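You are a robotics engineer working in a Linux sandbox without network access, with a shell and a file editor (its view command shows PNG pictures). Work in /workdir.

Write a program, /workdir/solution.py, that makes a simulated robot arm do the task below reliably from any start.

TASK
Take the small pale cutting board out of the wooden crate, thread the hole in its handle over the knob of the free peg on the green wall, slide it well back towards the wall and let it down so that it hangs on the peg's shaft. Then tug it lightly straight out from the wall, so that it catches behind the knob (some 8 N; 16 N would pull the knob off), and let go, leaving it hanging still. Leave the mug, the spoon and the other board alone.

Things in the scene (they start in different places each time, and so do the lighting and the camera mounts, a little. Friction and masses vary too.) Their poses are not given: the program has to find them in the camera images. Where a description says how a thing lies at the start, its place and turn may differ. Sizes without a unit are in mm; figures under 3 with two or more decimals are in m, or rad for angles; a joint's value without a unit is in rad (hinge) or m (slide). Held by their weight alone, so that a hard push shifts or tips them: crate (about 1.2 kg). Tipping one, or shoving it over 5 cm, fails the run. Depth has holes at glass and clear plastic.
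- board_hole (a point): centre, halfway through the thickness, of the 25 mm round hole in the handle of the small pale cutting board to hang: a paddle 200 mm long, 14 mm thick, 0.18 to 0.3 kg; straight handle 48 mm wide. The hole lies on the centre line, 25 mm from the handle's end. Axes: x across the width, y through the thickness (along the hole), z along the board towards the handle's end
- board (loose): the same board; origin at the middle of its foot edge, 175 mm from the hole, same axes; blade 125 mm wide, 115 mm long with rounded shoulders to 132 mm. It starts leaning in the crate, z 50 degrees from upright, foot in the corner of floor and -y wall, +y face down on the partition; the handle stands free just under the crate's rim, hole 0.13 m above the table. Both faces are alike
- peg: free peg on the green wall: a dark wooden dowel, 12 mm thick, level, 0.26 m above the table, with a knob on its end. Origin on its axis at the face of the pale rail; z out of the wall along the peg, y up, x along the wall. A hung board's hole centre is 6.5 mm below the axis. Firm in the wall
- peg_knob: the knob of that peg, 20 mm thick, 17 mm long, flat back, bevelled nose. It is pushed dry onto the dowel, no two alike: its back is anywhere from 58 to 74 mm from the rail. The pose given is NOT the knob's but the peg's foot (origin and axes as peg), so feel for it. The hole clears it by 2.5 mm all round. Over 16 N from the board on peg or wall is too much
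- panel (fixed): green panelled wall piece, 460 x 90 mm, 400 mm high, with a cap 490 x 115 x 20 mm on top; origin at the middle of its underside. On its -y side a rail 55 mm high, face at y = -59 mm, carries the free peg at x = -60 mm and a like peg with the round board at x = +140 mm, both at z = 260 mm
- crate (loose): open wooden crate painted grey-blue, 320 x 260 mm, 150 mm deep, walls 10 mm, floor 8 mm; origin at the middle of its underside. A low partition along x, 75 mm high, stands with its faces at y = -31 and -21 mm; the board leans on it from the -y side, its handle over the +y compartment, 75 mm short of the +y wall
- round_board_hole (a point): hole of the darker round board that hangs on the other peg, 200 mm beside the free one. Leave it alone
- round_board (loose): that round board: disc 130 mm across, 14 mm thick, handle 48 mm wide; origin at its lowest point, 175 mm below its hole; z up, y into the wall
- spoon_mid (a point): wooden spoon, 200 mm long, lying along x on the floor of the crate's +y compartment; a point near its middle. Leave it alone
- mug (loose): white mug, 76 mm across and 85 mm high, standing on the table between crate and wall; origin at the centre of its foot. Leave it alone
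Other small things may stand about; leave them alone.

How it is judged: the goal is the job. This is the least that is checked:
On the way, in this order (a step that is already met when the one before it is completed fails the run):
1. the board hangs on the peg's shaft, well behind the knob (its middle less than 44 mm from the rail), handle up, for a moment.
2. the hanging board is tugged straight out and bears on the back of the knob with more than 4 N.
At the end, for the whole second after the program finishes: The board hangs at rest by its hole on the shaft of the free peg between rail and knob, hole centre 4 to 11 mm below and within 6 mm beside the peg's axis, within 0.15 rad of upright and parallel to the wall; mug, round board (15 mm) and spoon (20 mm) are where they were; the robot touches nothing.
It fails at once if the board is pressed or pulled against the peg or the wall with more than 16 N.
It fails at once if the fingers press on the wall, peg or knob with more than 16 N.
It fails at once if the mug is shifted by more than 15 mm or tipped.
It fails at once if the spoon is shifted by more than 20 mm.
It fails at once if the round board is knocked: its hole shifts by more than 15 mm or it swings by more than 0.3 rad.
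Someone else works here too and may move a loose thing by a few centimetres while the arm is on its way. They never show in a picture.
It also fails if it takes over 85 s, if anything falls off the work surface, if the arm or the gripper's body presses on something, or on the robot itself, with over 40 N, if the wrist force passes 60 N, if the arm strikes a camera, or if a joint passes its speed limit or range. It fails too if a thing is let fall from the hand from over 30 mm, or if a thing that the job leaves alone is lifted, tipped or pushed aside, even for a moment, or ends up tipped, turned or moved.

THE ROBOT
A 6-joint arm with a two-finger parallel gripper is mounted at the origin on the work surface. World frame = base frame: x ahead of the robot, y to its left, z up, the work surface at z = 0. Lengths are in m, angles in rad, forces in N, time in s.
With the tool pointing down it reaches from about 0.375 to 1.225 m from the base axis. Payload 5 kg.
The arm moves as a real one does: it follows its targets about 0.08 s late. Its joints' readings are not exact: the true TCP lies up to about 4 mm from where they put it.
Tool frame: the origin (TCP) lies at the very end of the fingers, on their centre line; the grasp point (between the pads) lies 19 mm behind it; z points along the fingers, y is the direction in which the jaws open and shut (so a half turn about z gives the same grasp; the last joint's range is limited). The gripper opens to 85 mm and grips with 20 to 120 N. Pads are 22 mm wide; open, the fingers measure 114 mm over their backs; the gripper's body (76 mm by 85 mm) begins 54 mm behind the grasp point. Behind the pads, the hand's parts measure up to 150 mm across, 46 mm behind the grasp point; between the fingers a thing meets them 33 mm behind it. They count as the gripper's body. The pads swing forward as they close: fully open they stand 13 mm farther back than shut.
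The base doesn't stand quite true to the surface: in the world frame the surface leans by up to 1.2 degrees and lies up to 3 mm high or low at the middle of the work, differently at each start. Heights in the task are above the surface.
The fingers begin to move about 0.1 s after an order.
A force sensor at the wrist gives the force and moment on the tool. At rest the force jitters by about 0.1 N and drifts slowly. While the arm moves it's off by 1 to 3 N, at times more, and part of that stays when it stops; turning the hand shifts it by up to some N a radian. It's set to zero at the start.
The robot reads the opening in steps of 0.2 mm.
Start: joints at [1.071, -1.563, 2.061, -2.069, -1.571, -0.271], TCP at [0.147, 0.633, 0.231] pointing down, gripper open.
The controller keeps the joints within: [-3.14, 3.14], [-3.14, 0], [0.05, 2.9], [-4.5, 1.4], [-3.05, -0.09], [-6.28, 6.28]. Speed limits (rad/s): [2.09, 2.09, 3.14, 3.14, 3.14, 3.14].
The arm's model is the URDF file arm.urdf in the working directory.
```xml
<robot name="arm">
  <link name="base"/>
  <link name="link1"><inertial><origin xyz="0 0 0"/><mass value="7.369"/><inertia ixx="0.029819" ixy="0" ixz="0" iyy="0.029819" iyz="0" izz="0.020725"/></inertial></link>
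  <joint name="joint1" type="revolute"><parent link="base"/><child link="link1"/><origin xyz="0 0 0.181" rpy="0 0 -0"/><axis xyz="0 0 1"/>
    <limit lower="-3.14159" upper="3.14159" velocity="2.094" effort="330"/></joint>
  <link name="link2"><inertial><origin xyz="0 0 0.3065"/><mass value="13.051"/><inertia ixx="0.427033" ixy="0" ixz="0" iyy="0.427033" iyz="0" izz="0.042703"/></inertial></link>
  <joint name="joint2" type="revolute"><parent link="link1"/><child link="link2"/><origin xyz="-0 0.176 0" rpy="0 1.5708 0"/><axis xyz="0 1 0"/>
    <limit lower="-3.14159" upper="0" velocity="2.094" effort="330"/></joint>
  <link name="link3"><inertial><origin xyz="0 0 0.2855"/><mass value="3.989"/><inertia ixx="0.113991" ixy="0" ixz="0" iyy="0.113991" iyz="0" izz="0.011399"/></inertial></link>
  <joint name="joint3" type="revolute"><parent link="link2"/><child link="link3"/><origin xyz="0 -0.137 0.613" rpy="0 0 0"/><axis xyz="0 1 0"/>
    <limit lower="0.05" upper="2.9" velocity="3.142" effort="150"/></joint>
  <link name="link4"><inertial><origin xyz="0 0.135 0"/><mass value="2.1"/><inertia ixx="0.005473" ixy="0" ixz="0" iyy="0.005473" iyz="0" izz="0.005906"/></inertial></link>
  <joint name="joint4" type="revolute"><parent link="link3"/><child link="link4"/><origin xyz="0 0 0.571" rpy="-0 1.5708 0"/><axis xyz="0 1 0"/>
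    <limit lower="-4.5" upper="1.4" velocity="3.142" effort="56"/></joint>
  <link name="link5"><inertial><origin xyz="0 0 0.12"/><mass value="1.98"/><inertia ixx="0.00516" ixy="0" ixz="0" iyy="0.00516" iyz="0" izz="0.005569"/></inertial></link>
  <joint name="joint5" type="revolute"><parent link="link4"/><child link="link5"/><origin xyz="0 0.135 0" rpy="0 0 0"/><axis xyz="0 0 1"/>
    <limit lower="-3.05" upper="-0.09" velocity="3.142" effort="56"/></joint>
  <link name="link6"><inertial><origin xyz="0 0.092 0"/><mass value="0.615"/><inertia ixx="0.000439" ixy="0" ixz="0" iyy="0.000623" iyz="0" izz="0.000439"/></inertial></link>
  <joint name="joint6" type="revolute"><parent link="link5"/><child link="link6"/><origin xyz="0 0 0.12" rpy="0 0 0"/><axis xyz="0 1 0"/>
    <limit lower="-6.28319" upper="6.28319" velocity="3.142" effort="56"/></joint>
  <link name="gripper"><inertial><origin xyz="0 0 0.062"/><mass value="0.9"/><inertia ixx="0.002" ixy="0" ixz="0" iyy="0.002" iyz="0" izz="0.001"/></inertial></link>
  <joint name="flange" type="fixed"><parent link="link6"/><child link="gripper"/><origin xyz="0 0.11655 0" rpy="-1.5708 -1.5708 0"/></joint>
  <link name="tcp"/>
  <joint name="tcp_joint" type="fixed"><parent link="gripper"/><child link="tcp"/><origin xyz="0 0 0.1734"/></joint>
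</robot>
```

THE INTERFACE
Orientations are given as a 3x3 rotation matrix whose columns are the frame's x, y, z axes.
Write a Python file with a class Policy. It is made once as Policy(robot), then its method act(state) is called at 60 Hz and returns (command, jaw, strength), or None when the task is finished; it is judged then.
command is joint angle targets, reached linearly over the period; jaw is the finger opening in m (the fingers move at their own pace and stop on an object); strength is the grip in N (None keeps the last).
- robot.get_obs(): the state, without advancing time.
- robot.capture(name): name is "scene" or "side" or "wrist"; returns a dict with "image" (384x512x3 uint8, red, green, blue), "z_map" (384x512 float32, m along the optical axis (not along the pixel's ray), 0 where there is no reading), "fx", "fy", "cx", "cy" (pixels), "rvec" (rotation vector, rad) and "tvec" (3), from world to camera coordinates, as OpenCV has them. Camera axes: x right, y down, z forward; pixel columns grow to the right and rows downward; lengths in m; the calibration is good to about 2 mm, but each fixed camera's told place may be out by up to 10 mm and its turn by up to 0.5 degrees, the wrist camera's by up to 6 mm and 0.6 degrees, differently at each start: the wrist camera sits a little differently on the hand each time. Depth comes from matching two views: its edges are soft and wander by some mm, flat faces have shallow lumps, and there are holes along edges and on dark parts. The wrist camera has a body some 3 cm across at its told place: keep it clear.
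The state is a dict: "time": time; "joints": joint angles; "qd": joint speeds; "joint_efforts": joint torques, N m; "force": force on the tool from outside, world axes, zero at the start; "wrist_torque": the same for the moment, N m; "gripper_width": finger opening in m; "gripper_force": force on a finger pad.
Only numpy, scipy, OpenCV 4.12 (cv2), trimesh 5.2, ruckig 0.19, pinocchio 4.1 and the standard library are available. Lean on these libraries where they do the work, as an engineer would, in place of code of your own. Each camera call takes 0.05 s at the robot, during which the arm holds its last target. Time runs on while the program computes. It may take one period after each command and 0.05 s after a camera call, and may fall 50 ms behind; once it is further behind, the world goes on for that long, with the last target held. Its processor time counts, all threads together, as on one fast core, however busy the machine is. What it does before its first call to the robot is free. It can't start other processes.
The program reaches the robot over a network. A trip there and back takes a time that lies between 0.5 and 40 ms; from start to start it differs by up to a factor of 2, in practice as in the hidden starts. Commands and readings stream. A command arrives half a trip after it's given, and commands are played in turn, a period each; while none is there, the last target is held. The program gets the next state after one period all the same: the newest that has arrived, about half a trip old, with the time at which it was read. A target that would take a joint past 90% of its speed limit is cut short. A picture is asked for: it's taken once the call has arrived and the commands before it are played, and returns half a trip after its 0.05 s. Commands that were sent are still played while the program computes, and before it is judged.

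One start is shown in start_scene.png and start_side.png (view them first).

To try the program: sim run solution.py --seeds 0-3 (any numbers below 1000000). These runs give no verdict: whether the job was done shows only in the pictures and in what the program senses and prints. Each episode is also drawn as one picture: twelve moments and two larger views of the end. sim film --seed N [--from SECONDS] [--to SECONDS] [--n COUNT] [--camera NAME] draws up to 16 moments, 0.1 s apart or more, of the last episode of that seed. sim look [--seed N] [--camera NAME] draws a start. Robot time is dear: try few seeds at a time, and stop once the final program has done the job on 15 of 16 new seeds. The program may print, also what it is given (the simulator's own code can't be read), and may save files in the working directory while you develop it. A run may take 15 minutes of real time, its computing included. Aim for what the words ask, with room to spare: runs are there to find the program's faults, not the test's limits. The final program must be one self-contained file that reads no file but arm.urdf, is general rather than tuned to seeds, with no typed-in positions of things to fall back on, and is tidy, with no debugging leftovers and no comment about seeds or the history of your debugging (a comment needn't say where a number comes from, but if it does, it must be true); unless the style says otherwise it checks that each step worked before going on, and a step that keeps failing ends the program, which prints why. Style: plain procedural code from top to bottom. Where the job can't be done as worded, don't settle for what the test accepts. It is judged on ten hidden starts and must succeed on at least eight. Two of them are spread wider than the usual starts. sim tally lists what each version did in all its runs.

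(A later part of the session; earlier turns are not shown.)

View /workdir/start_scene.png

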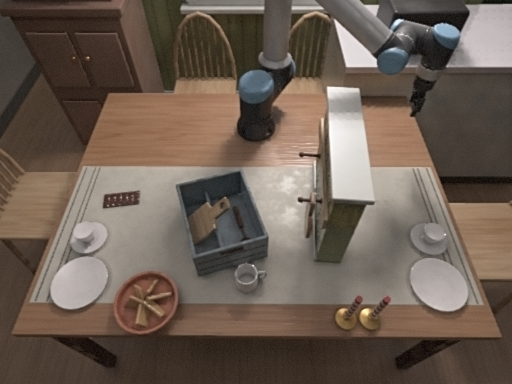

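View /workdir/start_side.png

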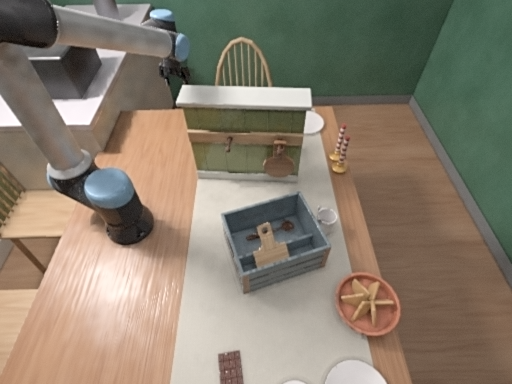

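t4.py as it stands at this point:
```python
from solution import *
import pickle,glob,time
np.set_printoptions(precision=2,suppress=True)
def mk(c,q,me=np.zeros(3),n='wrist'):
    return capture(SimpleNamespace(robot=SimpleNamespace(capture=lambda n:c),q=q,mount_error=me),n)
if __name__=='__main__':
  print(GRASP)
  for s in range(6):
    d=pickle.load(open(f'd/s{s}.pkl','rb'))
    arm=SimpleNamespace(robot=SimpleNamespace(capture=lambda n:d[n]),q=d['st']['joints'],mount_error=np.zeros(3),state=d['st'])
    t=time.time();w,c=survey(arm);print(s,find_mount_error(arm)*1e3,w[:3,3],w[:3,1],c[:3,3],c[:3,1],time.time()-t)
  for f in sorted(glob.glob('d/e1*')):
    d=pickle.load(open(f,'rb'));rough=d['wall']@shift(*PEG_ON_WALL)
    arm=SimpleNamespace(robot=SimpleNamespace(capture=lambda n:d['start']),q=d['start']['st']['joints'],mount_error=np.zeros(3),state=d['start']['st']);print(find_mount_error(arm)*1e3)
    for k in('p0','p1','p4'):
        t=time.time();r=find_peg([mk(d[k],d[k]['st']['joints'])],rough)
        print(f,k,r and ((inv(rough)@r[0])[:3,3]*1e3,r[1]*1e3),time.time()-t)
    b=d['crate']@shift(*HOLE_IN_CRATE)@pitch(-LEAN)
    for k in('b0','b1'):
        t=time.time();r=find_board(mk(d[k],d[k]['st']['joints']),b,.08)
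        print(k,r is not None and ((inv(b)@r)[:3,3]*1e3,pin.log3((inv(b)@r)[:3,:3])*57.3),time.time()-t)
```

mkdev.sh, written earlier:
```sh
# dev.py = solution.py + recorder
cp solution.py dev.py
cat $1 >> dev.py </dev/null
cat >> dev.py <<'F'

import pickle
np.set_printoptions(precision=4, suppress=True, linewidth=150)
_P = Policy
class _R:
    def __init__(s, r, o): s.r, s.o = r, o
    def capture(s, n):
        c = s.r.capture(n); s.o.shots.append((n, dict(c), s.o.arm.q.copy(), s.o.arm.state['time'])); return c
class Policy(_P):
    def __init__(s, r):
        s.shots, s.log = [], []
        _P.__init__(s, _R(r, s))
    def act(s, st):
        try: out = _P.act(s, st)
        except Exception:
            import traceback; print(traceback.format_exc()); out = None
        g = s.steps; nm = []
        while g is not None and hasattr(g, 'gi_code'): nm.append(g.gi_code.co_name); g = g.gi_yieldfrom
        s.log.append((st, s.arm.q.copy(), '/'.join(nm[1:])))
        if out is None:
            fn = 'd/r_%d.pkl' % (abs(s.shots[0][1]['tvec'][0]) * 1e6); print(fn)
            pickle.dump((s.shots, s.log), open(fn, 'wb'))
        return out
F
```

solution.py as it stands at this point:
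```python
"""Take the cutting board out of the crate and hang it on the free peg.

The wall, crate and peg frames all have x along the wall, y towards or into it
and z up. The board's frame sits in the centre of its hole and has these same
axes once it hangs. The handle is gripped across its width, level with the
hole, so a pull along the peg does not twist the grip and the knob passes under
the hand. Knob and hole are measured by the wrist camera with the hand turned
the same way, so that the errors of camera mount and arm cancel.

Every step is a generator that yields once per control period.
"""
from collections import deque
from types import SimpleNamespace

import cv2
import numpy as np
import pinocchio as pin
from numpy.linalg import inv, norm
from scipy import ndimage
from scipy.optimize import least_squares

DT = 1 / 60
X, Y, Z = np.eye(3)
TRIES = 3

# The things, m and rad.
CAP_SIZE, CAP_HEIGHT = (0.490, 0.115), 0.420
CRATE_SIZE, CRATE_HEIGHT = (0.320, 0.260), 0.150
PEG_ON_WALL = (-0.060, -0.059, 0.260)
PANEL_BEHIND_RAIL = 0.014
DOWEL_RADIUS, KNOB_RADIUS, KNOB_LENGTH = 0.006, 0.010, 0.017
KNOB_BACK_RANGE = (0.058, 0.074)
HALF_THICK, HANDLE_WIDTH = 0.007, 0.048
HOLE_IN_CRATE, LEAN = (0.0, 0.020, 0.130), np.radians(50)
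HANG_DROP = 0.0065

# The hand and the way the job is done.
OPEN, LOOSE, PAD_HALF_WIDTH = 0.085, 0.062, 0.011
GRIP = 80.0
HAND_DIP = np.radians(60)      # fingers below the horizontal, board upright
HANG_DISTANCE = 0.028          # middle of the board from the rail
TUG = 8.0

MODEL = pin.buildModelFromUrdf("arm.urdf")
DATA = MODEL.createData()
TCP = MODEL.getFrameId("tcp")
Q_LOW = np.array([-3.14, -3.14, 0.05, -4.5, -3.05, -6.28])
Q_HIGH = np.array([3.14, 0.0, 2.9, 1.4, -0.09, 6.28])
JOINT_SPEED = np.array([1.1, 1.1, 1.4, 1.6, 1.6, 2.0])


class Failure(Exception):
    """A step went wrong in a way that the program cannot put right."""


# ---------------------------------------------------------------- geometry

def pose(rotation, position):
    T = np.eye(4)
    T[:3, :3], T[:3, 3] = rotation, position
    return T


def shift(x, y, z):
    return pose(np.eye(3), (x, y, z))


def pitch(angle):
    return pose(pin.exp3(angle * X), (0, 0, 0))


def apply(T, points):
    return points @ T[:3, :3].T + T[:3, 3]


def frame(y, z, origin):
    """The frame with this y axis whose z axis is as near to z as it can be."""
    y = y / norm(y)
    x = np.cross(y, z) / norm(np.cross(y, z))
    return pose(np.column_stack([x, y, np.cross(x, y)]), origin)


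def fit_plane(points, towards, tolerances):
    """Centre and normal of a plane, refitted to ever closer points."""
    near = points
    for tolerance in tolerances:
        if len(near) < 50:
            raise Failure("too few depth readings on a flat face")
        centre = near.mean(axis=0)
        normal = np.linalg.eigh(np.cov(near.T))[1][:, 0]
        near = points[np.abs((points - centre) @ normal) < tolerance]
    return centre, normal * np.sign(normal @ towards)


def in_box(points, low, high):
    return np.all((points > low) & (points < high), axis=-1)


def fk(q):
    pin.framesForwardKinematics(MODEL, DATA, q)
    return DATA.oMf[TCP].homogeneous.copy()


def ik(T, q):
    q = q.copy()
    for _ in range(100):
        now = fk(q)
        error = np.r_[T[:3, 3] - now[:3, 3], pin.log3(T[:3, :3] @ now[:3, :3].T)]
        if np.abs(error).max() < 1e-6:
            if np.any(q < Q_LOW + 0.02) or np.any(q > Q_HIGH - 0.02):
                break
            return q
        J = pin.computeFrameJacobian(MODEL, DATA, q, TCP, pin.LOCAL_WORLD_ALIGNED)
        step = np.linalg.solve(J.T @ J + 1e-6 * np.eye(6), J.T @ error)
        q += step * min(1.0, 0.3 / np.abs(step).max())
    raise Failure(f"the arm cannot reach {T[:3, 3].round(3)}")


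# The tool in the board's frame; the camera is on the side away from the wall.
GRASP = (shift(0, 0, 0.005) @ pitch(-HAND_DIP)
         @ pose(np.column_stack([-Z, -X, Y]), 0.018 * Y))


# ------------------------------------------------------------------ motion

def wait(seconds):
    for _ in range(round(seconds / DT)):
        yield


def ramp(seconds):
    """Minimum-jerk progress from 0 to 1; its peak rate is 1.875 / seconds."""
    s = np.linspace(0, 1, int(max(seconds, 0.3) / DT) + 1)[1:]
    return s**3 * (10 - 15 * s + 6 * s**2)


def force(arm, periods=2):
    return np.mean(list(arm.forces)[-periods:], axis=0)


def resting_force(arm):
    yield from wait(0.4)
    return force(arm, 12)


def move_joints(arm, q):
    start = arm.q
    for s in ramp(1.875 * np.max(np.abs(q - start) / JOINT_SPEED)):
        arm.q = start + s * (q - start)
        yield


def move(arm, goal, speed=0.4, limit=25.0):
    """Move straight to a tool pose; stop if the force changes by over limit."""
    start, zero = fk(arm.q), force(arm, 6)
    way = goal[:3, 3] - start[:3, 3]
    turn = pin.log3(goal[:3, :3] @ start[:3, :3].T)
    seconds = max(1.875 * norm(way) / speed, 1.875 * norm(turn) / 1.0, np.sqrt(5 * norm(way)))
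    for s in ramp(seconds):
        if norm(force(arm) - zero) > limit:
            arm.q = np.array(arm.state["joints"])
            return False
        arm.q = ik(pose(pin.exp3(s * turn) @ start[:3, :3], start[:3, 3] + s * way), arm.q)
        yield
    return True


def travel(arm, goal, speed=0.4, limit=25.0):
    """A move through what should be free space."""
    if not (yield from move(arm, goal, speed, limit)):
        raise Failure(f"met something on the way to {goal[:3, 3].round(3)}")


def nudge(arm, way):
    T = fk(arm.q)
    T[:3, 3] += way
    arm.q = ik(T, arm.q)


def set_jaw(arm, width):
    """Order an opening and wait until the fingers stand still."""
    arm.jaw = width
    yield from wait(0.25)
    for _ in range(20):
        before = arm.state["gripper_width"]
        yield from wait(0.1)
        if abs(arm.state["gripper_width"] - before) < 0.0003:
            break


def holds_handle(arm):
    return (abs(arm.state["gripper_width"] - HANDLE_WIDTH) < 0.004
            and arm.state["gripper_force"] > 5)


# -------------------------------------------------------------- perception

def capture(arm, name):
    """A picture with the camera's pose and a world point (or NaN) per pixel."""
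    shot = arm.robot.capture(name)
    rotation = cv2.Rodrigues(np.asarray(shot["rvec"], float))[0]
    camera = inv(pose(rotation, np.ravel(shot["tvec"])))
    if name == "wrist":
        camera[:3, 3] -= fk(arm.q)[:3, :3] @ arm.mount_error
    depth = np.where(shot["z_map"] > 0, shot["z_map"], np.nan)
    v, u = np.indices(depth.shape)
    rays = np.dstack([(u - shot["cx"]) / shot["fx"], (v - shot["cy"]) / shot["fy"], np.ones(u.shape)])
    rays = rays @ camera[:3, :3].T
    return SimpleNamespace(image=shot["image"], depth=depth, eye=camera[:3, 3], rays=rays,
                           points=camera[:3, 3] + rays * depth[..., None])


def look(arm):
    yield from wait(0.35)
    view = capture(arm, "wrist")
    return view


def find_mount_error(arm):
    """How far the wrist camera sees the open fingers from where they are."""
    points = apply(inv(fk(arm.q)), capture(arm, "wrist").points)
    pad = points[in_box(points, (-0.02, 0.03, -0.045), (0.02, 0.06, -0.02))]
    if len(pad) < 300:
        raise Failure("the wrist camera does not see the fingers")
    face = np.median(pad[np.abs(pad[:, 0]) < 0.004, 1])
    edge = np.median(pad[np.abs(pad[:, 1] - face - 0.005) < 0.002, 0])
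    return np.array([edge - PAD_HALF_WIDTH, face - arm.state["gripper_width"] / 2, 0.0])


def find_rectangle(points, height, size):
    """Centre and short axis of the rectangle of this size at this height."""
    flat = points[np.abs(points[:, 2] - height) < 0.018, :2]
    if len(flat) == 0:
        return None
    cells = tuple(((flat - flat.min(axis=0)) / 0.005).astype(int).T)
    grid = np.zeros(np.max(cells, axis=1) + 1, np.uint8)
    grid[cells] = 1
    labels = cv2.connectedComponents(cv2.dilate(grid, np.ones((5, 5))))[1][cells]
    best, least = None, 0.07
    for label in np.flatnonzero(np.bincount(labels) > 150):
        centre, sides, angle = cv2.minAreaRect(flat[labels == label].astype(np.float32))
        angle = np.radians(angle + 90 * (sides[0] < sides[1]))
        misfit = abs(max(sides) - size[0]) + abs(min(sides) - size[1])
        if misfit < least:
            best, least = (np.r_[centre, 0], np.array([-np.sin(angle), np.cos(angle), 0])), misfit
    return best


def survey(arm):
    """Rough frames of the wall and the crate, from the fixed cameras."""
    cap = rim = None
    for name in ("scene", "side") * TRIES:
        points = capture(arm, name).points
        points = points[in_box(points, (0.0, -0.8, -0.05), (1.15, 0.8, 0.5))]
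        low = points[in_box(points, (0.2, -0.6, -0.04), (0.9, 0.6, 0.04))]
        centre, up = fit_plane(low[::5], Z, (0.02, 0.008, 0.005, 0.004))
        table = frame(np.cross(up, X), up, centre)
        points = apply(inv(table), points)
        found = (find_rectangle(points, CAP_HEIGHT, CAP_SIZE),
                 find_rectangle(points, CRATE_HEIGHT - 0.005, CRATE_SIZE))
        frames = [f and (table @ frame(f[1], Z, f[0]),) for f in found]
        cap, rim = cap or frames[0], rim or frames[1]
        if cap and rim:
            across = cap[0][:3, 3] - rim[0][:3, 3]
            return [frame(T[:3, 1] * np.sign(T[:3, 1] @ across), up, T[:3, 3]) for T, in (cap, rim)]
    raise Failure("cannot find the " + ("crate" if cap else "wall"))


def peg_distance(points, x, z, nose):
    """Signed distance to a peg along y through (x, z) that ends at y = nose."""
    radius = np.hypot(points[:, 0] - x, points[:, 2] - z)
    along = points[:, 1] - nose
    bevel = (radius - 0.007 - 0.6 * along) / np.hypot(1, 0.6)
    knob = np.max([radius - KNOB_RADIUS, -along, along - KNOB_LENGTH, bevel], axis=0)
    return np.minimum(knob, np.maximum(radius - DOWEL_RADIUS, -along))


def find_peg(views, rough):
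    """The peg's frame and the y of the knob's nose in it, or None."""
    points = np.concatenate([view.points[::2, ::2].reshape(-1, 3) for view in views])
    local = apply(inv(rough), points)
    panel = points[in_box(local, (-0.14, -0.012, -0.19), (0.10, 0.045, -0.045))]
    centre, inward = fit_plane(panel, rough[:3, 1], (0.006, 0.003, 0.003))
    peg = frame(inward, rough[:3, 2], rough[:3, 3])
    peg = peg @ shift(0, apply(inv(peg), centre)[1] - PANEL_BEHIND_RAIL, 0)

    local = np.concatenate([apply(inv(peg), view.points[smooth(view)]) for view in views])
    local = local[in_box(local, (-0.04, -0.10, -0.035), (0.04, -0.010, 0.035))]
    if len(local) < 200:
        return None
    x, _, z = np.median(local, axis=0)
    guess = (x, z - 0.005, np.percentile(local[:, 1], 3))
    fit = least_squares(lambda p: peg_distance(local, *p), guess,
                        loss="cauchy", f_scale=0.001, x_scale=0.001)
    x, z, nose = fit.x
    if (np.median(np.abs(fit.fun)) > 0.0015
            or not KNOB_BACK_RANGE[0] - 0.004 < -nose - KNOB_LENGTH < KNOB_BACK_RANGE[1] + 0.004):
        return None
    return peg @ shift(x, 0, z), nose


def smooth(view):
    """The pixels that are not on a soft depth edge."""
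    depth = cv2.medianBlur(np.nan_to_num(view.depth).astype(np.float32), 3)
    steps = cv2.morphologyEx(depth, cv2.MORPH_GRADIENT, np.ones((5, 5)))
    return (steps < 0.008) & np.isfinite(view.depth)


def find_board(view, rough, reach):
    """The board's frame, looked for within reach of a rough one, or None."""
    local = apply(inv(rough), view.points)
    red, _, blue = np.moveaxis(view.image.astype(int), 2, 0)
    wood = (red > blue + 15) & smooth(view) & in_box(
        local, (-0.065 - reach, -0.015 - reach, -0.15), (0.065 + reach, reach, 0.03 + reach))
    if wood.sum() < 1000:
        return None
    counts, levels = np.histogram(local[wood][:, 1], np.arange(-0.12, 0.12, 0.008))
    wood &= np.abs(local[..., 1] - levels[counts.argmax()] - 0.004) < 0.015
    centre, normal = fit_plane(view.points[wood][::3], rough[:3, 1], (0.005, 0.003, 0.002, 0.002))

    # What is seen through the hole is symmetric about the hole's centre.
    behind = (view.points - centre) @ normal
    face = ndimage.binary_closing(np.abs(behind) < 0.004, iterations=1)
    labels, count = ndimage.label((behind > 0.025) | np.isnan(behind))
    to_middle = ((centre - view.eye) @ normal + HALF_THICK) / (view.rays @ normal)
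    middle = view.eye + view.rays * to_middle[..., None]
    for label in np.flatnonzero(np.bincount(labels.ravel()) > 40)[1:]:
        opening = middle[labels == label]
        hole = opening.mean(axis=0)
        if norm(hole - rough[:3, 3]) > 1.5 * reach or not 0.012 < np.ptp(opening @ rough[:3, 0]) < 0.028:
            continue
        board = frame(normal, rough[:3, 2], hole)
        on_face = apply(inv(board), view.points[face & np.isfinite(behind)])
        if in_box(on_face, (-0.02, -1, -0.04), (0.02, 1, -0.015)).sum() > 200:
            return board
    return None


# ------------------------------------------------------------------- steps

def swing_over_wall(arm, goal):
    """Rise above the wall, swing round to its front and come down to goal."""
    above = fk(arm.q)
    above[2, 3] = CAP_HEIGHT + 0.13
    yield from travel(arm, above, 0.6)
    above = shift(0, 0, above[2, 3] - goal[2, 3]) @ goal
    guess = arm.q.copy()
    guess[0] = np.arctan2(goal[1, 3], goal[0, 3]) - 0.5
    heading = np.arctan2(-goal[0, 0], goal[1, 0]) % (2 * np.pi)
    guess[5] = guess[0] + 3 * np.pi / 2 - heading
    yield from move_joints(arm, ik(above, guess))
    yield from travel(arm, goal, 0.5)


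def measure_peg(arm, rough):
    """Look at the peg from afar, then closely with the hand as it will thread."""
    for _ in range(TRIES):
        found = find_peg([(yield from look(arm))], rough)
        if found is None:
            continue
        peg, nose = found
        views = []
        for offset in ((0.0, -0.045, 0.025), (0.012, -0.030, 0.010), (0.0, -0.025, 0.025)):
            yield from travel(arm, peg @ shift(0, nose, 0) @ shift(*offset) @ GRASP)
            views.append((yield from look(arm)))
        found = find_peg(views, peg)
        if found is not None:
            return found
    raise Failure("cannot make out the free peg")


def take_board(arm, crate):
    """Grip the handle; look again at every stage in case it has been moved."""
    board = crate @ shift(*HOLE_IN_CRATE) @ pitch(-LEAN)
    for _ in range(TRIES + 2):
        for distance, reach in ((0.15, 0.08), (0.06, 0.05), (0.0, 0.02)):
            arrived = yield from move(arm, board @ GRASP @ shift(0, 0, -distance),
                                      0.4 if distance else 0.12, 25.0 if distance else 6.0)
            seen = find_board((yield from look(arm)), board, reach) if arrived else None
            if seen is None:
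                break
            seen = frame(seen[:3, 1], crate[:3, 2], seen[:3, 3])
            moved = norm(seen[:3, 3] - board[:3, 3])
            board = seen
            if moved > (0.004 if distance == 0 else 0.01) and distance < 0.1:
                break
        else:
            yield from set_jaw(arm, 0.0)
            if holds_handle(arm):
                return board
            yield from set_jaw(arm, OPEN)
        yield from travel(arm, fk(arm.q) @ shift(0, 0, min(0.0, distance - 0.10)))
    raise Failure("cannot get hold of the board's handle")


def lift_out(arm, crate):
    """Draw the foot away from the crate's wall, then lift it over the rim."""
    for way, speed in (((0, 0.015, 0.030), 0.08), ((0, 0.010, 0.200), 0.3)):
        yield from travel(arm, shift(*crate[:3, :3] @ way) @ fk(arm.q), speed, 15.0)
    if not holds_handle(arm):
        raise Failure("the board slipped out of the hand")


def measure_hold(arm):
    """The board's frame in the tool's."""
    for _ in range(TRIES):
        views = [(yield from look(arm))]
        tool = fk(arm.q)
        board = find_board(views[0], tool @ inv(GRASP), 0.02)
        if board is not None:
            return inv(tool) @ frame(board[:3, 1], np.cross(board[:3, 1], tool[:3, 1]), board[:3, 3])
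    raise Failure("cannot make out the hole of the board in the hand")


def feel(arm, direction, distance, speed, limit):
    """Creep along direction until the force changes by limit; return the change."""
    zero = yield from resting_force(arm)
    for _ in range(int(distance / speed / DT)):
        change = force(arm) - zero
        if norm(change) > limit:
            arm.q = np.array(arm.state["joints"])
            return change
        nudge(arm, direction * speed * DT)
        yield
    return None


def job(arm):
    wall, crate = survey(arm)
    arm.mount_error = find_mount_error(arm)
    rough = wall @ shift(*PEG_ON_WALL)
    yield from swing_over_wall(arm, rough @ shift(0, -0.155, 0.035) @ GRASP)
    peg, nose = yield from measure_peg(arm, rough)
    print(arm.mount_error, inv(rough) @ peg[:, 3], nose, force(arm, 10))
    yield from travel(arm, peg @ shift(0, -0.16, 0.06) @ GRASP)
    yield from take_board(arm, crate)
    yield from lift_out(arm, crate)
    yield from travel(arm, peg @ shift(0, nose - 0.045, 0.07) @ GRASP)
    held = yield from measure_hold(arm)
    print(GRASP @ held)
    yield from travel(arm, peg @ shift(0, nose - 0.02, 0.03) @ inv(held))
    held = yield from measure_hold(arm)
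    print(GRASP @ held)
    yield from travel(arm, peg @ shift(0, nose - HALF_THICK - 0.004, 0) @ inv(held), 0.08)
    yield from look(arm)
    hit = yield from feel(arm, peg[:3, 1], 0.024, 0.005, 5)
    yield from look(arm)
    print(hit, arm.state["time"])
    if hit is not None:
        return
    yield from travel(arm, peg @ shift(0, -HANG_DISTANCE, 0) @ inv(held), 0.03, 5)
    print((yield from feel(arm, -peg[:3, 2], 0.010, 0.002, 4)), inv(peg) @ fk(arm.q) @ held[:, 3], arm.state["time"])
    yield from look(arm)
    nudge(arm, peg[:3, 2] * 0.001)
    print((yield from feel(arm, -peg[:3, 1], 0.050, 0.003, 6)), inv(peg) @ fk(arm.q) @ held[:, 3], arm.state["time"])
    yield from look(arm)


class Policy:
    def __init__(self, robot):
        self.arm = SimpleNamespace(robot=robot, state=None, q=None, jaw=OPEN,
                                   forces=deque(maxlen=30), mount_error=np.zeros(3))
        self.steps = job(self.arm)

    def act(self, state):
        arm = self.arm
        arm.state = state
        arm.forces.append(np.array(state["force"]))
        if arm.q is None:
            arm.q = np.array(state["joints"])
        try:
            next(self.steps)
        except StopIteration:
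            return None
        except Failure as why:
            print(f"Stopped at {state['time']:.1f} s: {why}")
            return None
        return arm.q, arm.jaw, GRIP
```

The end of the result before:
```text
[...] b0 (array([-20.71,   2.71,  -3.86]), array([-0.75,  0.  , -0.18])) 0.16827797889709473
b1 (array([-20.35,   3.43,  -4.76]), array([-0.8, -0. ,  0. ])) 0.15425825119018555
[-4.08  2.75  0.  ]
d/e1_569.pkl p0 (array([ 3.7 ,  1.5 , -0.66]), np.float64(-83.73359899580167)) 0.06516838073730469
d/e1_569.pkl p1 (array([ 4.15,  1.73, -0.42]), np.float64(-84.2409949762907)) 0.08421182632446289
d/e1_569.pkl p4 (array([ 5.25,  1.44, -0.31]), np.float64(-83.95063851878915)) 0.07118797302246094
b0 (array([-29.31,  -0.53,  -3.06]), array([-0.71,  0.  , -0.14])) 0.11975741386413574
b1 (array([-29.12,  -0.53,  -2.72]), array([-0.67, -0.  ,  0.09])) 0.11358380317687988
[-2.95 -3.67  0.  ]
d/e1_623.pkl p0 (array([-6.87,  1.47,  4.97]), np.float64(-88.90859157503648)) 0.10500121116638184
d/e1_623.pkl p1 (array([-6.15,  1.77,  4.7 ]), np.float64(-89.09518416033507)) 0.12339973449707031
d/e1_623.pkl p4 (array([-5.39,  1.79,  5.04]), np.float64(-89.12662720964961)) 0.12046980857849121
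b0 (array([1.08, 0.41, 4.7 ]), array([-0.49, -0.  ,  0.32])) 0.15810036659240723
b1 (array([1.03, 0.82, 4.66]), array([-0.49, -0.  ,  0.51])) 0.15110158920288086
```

```bash
cd /workdir; sed -i 's/^cat $1.*$//' mkdev.sh; sh mkdev.sh; sim run dev.py --seeds 0-2
```

```text
seed 0: ran (44.41 s)
  peaks (forces smoothed over 0.04 s; joint_speed as a share of its limit): {'wrist_N': 7.41, 'joint_speed': 0.53}
  printed:
    [-0.004   0.0026  0.    ] [ 0.0074 -0.0028 -0.0026  1.    ] -0.08396232659594828 [-0.5377 -2.959  -0.9897]
    [[ 1.     -0.0008  0.      0.0001]
     [ 0.0008  1.     -0.0008  0.0001]
     [ 0.      0.0008  1.     -0.0005]
     [ 0.      0.      0.      1.    ]]
    [[ 1.     -0.0013  0.     -0.    ]
     [ 0.0013  1.     -0.0005  0.0001]
     [ 0.      0.0005  1.     -0.0001]
     [ 0.      0.      0.      1.    ]]
    None 25.175
    [-0.7919 -0.2966  4.1884] [ 0.     -0.028  -0.0044  1.    ] 30.6083
    [ 2.0796  6.1988 -1.402 ] [-0.0001 -0.0616 -0.0035  1.    ] 42.7083
    d/r_12222.pkl
seed 1: ran (45.97 s)
  peaks (forces smoothed over 0.04 s; joint_speed as a share of its limit): {'wrist_N': 6.69, 'joint_speed': 0.53}
  printed:
    [-0.003  -0.0036  0.    ] [-0.0061 -0.0024  0.0032  1.    ] -0.0891001564597577 [-1.4951  0.8456  0.1322]
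    [[ 1.     -0.0023  0.     -0.0001]
     [ 0.0023  1.     -0.0019  0.0003]
     [ 0.      0.0019  1.     -0.0006]
     [ 0.      0.      0.      1.    ]]
    [[ 1.     -0.0026  0.     -0.0005]
     [ 0.0026  1.     -0.0016  0.0003]
     [ 0.      0.0016  1.     -0.0002]
     [ 0.      0.      0.      1.    ]]
    None 24.6417
    [-0.8627  0.0138  3.9465] [-0.     -0.028  -0.0046  1.    ] 30.475
    [-0.3628  6.4264 -0.0959] [-0.0002 -0.0665 -0.0038  1.    ] 44.2583
    d/r_919.pkl
seed 2: ran (45.01 s, 0.05 s of it while the program computed)
  peaks (forces smoothed over 0.04 s; joint_speed as a share of its limit): {'wrist_N': 7.15, 'joint_speed': 0.53}
  printed:
    [-0.0054  0.0008  0.    ] [ 0.0004 -0.0047 -0.0074  1.    ] -0.08571579140658718 [-0.7018  0.0591 -0.212 ]
    [[ 1.     -0.0039  0.     -0.0002]
     [ 0.0039  1.      0.0008  0.0006]
     [-0.     -0.0008  1.     -0.0004]
     [ 0.      0.      0.      1.    ]]
    [[ 1.     -0.0044  0.     -0.0003]
     [ 0.0044  1.      0.0004  0.0006]
     [-0.     -0.0004  1.     -0.    ]
     [ 0.      0.      0.      1.    ]]
    None 25.2333
    [-1.0774 -0.142   3.8803] [-0.     -0.028  -0.0041  1.    ] 30.6
    [ 1.4716  6.1163 -0.7023] [-0.0002 -0.0632 -0.0033  1.    ] 43.2583
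    d/r_25394.pkl
seed 0 drawn, picture: /workdir/pics/film_12_0.png
seed 1 drawn, picture: /workdir/pics/film_12_1.png
seed 2 drawn, picture: /workdir/pics/film_12_2.png
3 run
```

```bash
cd /workdir; cat > plot.py <<'E'
from t4 import *
import sys
def plot(fn,t0,t1,H=330):
    shots,log=pickle.load(open(fn,'rb'))
    L=[l for l in log if t0<=l[0]['time']<=t1]
    t=np.array([l[0]['time'] for l in L]);F=np.array([l[0]['force'] for l in L])
    k=[l for l in log if 'feel' in l[2] or 'thread' in l[2]] or log
    R=(fk(k[0][1])@inv(GRASP))[:3,:3];F=F@R
    im=np.full((H,1600,3),255,'u1');px=lambda t:((t-t0)/(t1-t0)*1600);py=lambda f:H/2-f*H/22
    for f in range(-10,11,2): cv2.line(im,(0,int(py(f))),(1600,int(py(f))),(220,)*3 if f else (120,)*3);cv2.putText(im,str(f),(0,int(py(f))),0,.35,(0,0,0))
    for s in range(int(t0),int(t1)+1): cv2.putText(im,str(s),(int(px(s)),H-3),0,.35,(0,0,0))
    for i,c in enumerate(((0,0,255),(0,160,0),(255,0,0))): cv2.polylines(im,[np.c_[px(t),py(F[:,i])].astype('i4')],False,c)
    last=None;j=0
    for l in L:
        if l[2]!=last:
            last=l[2];j+=1;x=int(px(l[0]['time']));cv2.line(im,(x,0),(x,H),(200,200,200));cv2.putText(im,'/'.join(last.split('/')[-2:]),(x,10+10*(j%5)),0,.33,(0,0,0))
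    return im
if __name__=='__main__':
    cv2.imwrite('m.png',np.vstack([plot(f,float(sys.argv[1]),float(sys.argv[2])) for f in sys.argv[3:]]))
E
python3 plot.py 10 46 d/r_12222.pkl d/r_919.pkl d/r_25394.pkl
python3 -c "
from t4 import *
s,l=pickle.load(open('d/r_12222.pkl','rb'))
print([(n,t) for n,c,q,t in s])
im=[c['image'][...,::-1] for n,c,q,t in s[-7:]]
def dz(c):
    z=c['z_map'];im=cv2.applyColorMap(np.clip((z-.1)/.2*255,0,255).astype('u1'),cv2.COLORMAP_TURBO);im[z==0]=0;return im
im+=[dz(s[-6][1]),dz(s[-5][1])]
cv2.imwrite('m2.png',np.vstack([np.hstack(im[i:i+3]) for i in (0,3,6)]))
"
```

View /workdir/m.png

View /workdir/m2.png

```text
[('scene', 0.0), ('wrist', 0.0), ('wrist', 5.0667), ('wrist', 5.8417), ('wrist', 6.575), ('wrist', 7.275), ('wrist', 10.175), ('wrist', 11.2583), ('wrist', 12.6), ('wrist', 17.5667), ('wrist', 18.4333), ('wrist', 19.5667), ('wrist', 25.175), ('wrist', 30.9583), ('wrist', 43.0583)]
```

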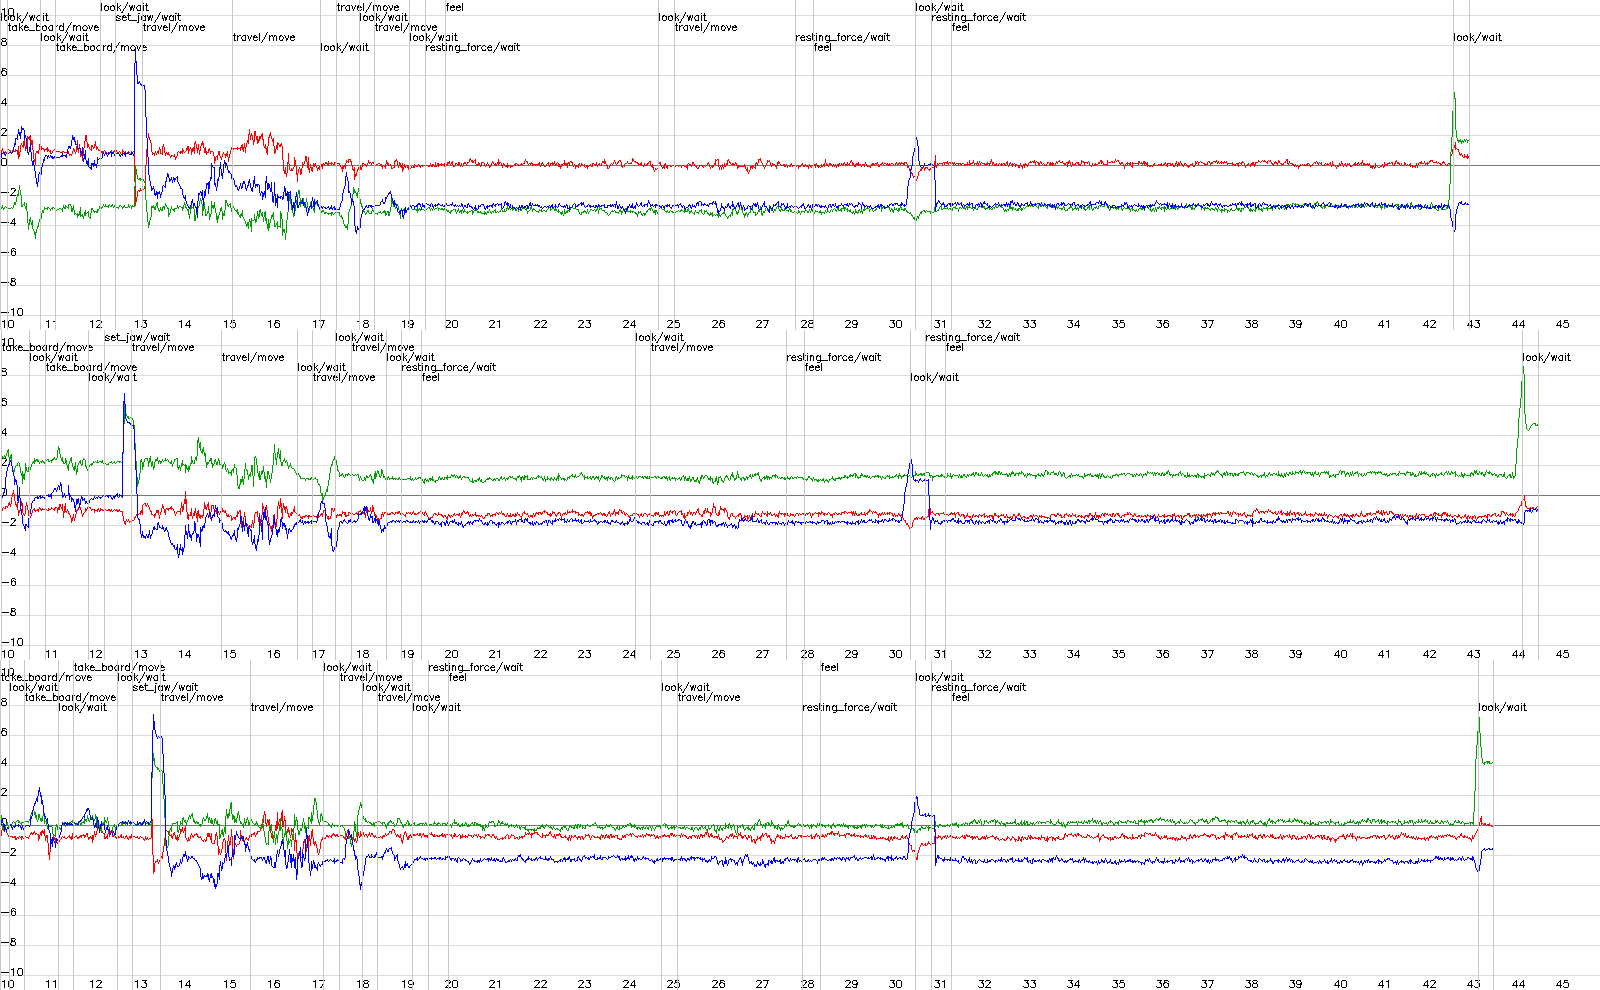

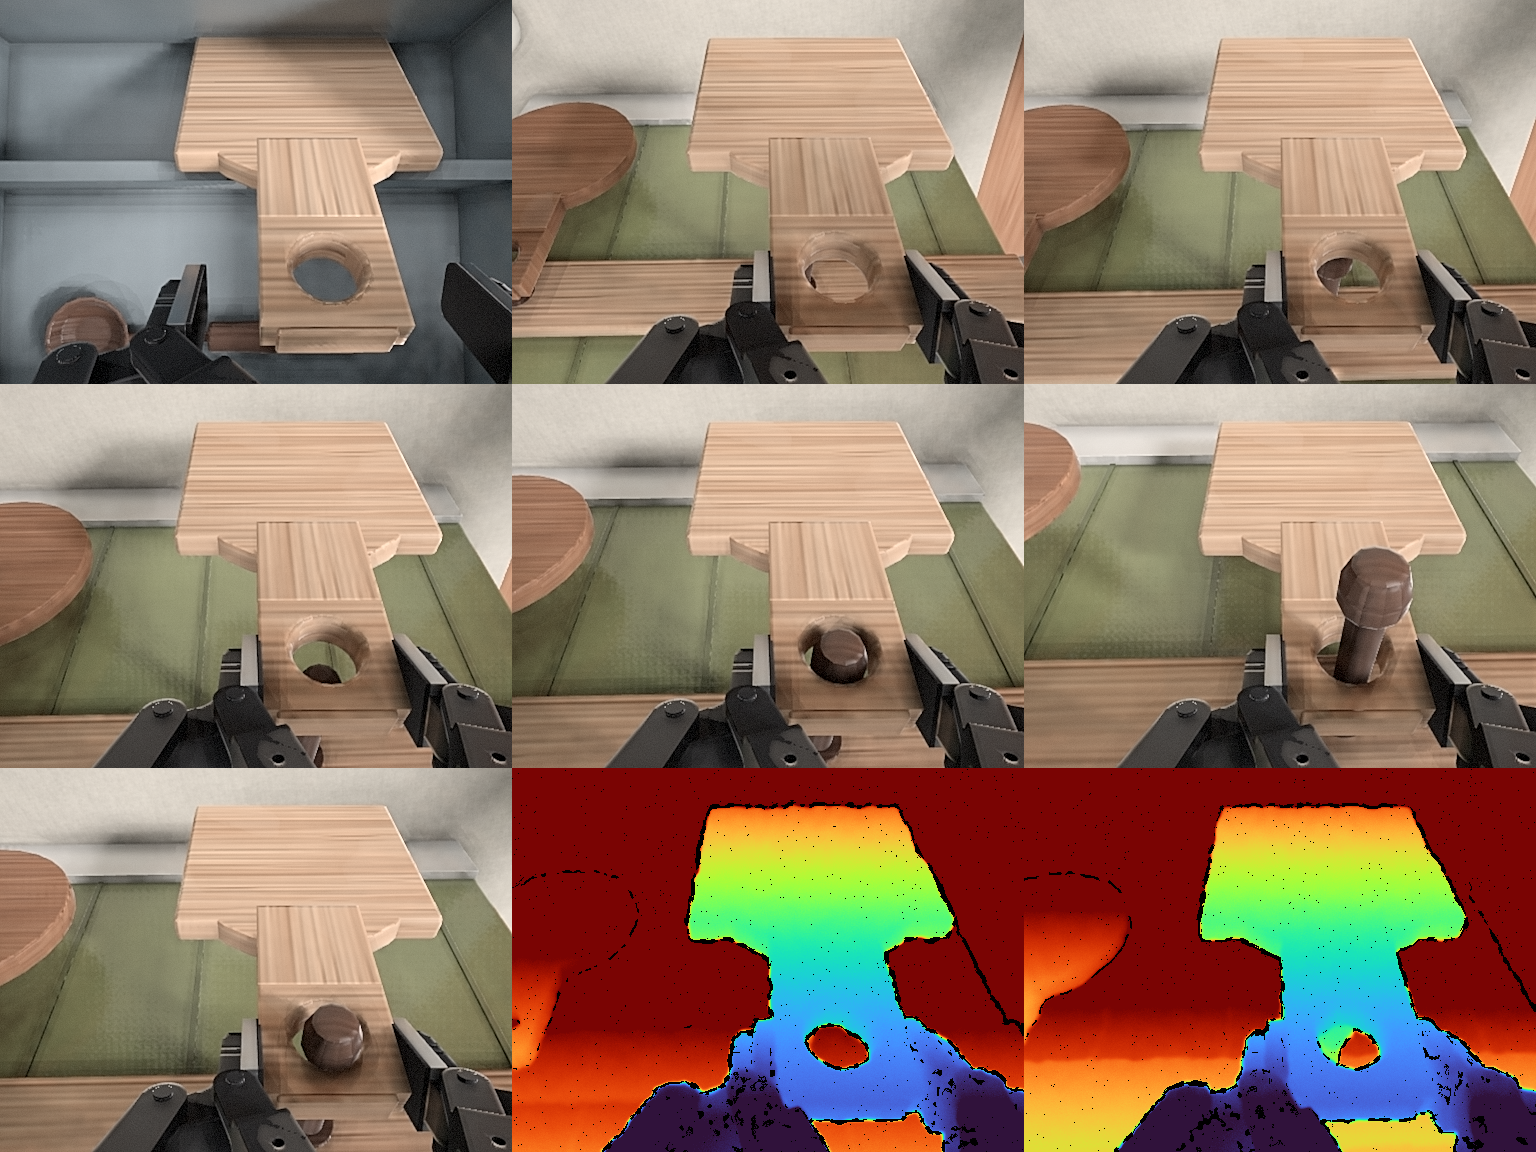

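```bash
cd /workdir; cat > t5.py <<'E'
from t4 import *
def ring(T,r,y): 
    a=np.linspace(0,2*np.pi,48);return apply(T,np.c_[r*np.cos(a),0*a+y,r*np.sin(a)])
def crop(c,centre,curves,S=6,W=45):
    pr=lambda P:(lambda Q:Q[...,:2]/Q[...,2:]*c['fx']+[c['cx'],c['cy']])(P@cv2.Rodrigues(np.array(c['rvec']))[0].T+np.ravel(c['tvec']))
    o=pr(centre).astype(int)-W;pad=cv2.copyMakeBorder(c['image'][...,::-1].copy(),0,100,0,100,0)
    im=cv2.resize(pad[o[1]:o[1]+2*W,o[0]:o[0]+2*W],None,fx=S,fy=S,interpolation=cv2.INTER_CUBIC)
    for P in curves:
        for p in (pr(P)-o+.5)*S-.5: cv2.circle(im,tuple(np.round(p).astype(int)),1,(0,255,255),-1)
    return im
if __name__=='__main__':
  rows=[]
  for f in('d/r_12222.pkl','d/r_919.pkl','d/r_25394.pkl'):
    s,l=pickle.load(open(f,'rb'))
    arm=SimpleNamespace(robot=SimpleNamespace(capture=lambda n:s[0][1]),mount_error=np.zeros(3));w,cr=survey(arm)
    V=[mk(c,q) for n,c,q,t in s]
    peg,nose=find_peg(V[3:6],w@shift(*PEG_ON_WALL))
    cv=[ring(peg,.007,nose),ring(peg,.01,nose+.005),ring(peg,.01,nose+.017)]
    r=[crop(s[k][1],apply(peg,np.array([0,nose+.01,0])),cv) for k in(5,)]
    b=find_board(V[9],fk(s[9][2])@inv(GRASP),.02)
    r.append(crop(s[9][1],b[:3,3],[ring(b,.0125,-.007),ring(b,.0125,.007)]))
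    r.append(crop(s[13][1],apply(peg,np.array([0,nose+.01,0])),cv))
    rows.append(np.hstack(r))
  cv2.imwrite('m.png',np.vstack(rows))
E
python3 t5.py
```

View /workdir/m.png

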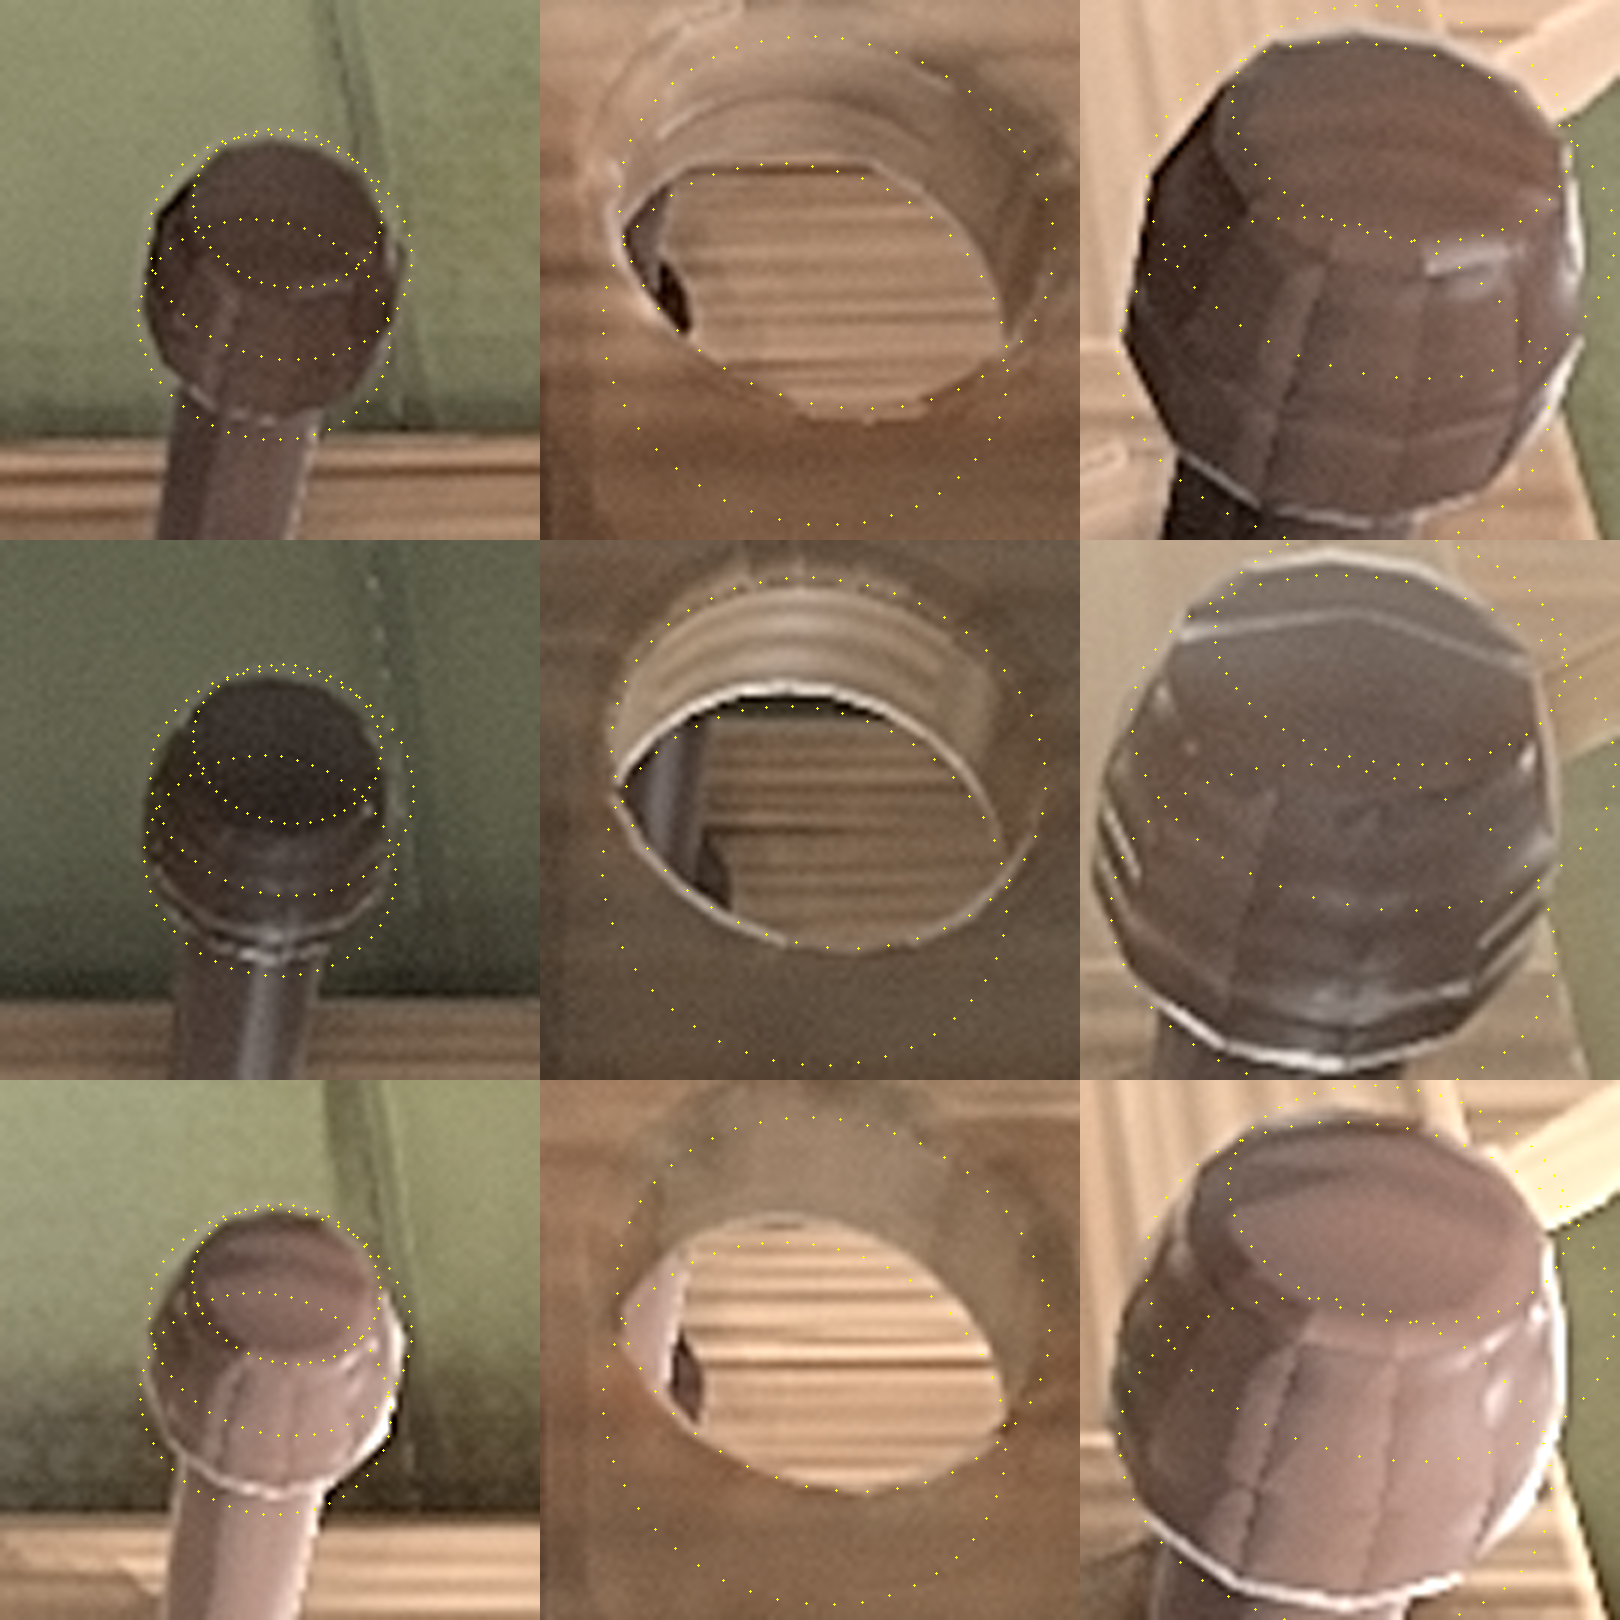

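```bash
cd /workdir; sh mkdev.sh; python3 - <<'E'
s=open('dev.py').read()
a=s.index("    hit = yield from feel(arm, peg[:3, 1], 0.024");b=s.index("class Policy:")
s=s[:a]+'''    def probe(y):
        c = peg @ shift(0, y, 0) @ inv(held); r = []
        for d in (X, -X, Z, -Z):
            f = yield from feel(arm, peg[:3, :3] @ d, 0.012, 0.002, 1.0)
            r.append((inv(peg) @ fk(arm.q) @ held)[:3, 3] @ d * 1e3)
            yield from travel(arm, c, 0.02)
        print('gaps', np.round(r, 2), 'centre', (r[0]-r[1])/2, (r[2]-r[3])/2)
    print((yield from feel(arm, peg[:3, 1], 0.023, 0.005, 4)))
    yield from probe(nose + 0.012)
    yield from travel(arm, peg @ shift(0, -HANG_DISTANCE, 0) @ inv(held), 0.03, 5)
    yield from probe(-HANG_DISTANCE)


'''+s[b:]
open('dev2.py','w').write(s)
E
sim run dev2.py --seeds 3-5
```

```text
seed 3: ran (53.37 s, 0.06 s of it while the program computed)
  peaks (forces smoothed over 0.04 s; joint_speed as a share of its limit): {'wrist_N': 6.41, 'joint_speed': 0.53}
  printed:
    [0.     0.0003 0.    ] [-0.0012 -0.0014  0.0063  1.    ] -0.07852723297702295 [-0.3469 -0.625  -0.4933]
    [[ 1.      0.001   0.     -0.0003]
     [-0.001   1.      0.0005  0.0005]
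     [ 0.     -0.0005  1.     -0.001 ]
     [ 0.      0.      0.      1.    ]]
    [[ 1.      0.0006  0.     -0.0007]
     [-0.0006  1.      0.0001  0.0005]
     [ 0.     -0.0001  1.     -0.0008]
     [ 0.      0.      0.      1.    ]]
    None
    gaps [2.23 2.1  4.38 1.13] centre 0.06031526407902987 1.6223673923045667
    gaps [6.83 5.95 8.39 4.75] centre 0.44169264865288227 1.8237826322473931
    d/r_16741.pkl
seed 4: ran (53.89 s, 0.07 s of it while the program computed)
  peaks (forces smoothed over 0.04 s; joint_speed as a share of its limit): {'wrist_N': 6.6, 'joint_speed': 0.53}
  printed:
    [0.0008 0.0002 0.    ] [ 0.0032  0.0041 -0.019   1.    ] -0.07531287097107553 [1.5077 0.7385 0.1353]
    [[ 1.     -0.0005  0.     -0.0002]
     [ 0.0005  1.      0.0001  0.0004]
     [-0.     -0.0001  1.     -0.0013]
     [ 0.      0.      0.      1.    ]]
    [[ 1.     -0.0004  0.     -0.0007]
     [ 0.0004  1.     -0.0003  0.0004]
     [ 0.      0.0003  1.     -0.0011]
     [ 0.      0.      0.      1.    ]]
    None
    gaps [2.14 2.19 4.32 1.17] centre -0.0254687017052444 1.5743114006755143
    gaps [6.88 5.97 8.36 4.78] centre 0.45308214090793 1.7927365621556834
    d/r_11116.pkl
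seed 5: ran (52.6 s, 0.13 s of it while the program computed)
  peaks (forces smoothed over 0.04 s; joint_speed as a share of its limit): {'wrist_N': 6.11, 'joint_speed': 0.53}
  printed:
    [0.0025 0.0022 0.    ] [ 0.0032  0.0059 -0.0048  1.    ] -0.07532524301686161 [ 0.5683 -1.9977 -0.6515]
    [[ 1.      0.0009  0.      0.0002]
     [-0.0009  1.      0.0005  0.0003]
     [ 0.     -0.0005  1.     -0.0003]
     [ 0.      0.      0.      1.    ]]
    [[ 1.      0.0002  0.     -0.0002]
     [-0.0002  1.      0.0003  0.0003]
     [ 0.     -0.0003  1.      0.0001]
     [ 0.      0.      0.      1.    ]]
    None
    gaps [1.43 1.35 5.03 0.47] centre 0.04241399913297983 2.2758944771647798
    gaps [6.35 5.66 9.14 4.  ] centre 0.3448446948839603 2.569227087205987
    d/r_17043.pkl
seed 3 drawn, picture: /workdir/pics/film_15_3.png
seed 4 drawn, picture: /workdir/pics/film_15_4.png
seed 5 drawn, picture: /workdir/pics/film_15_5.png
3 run
```

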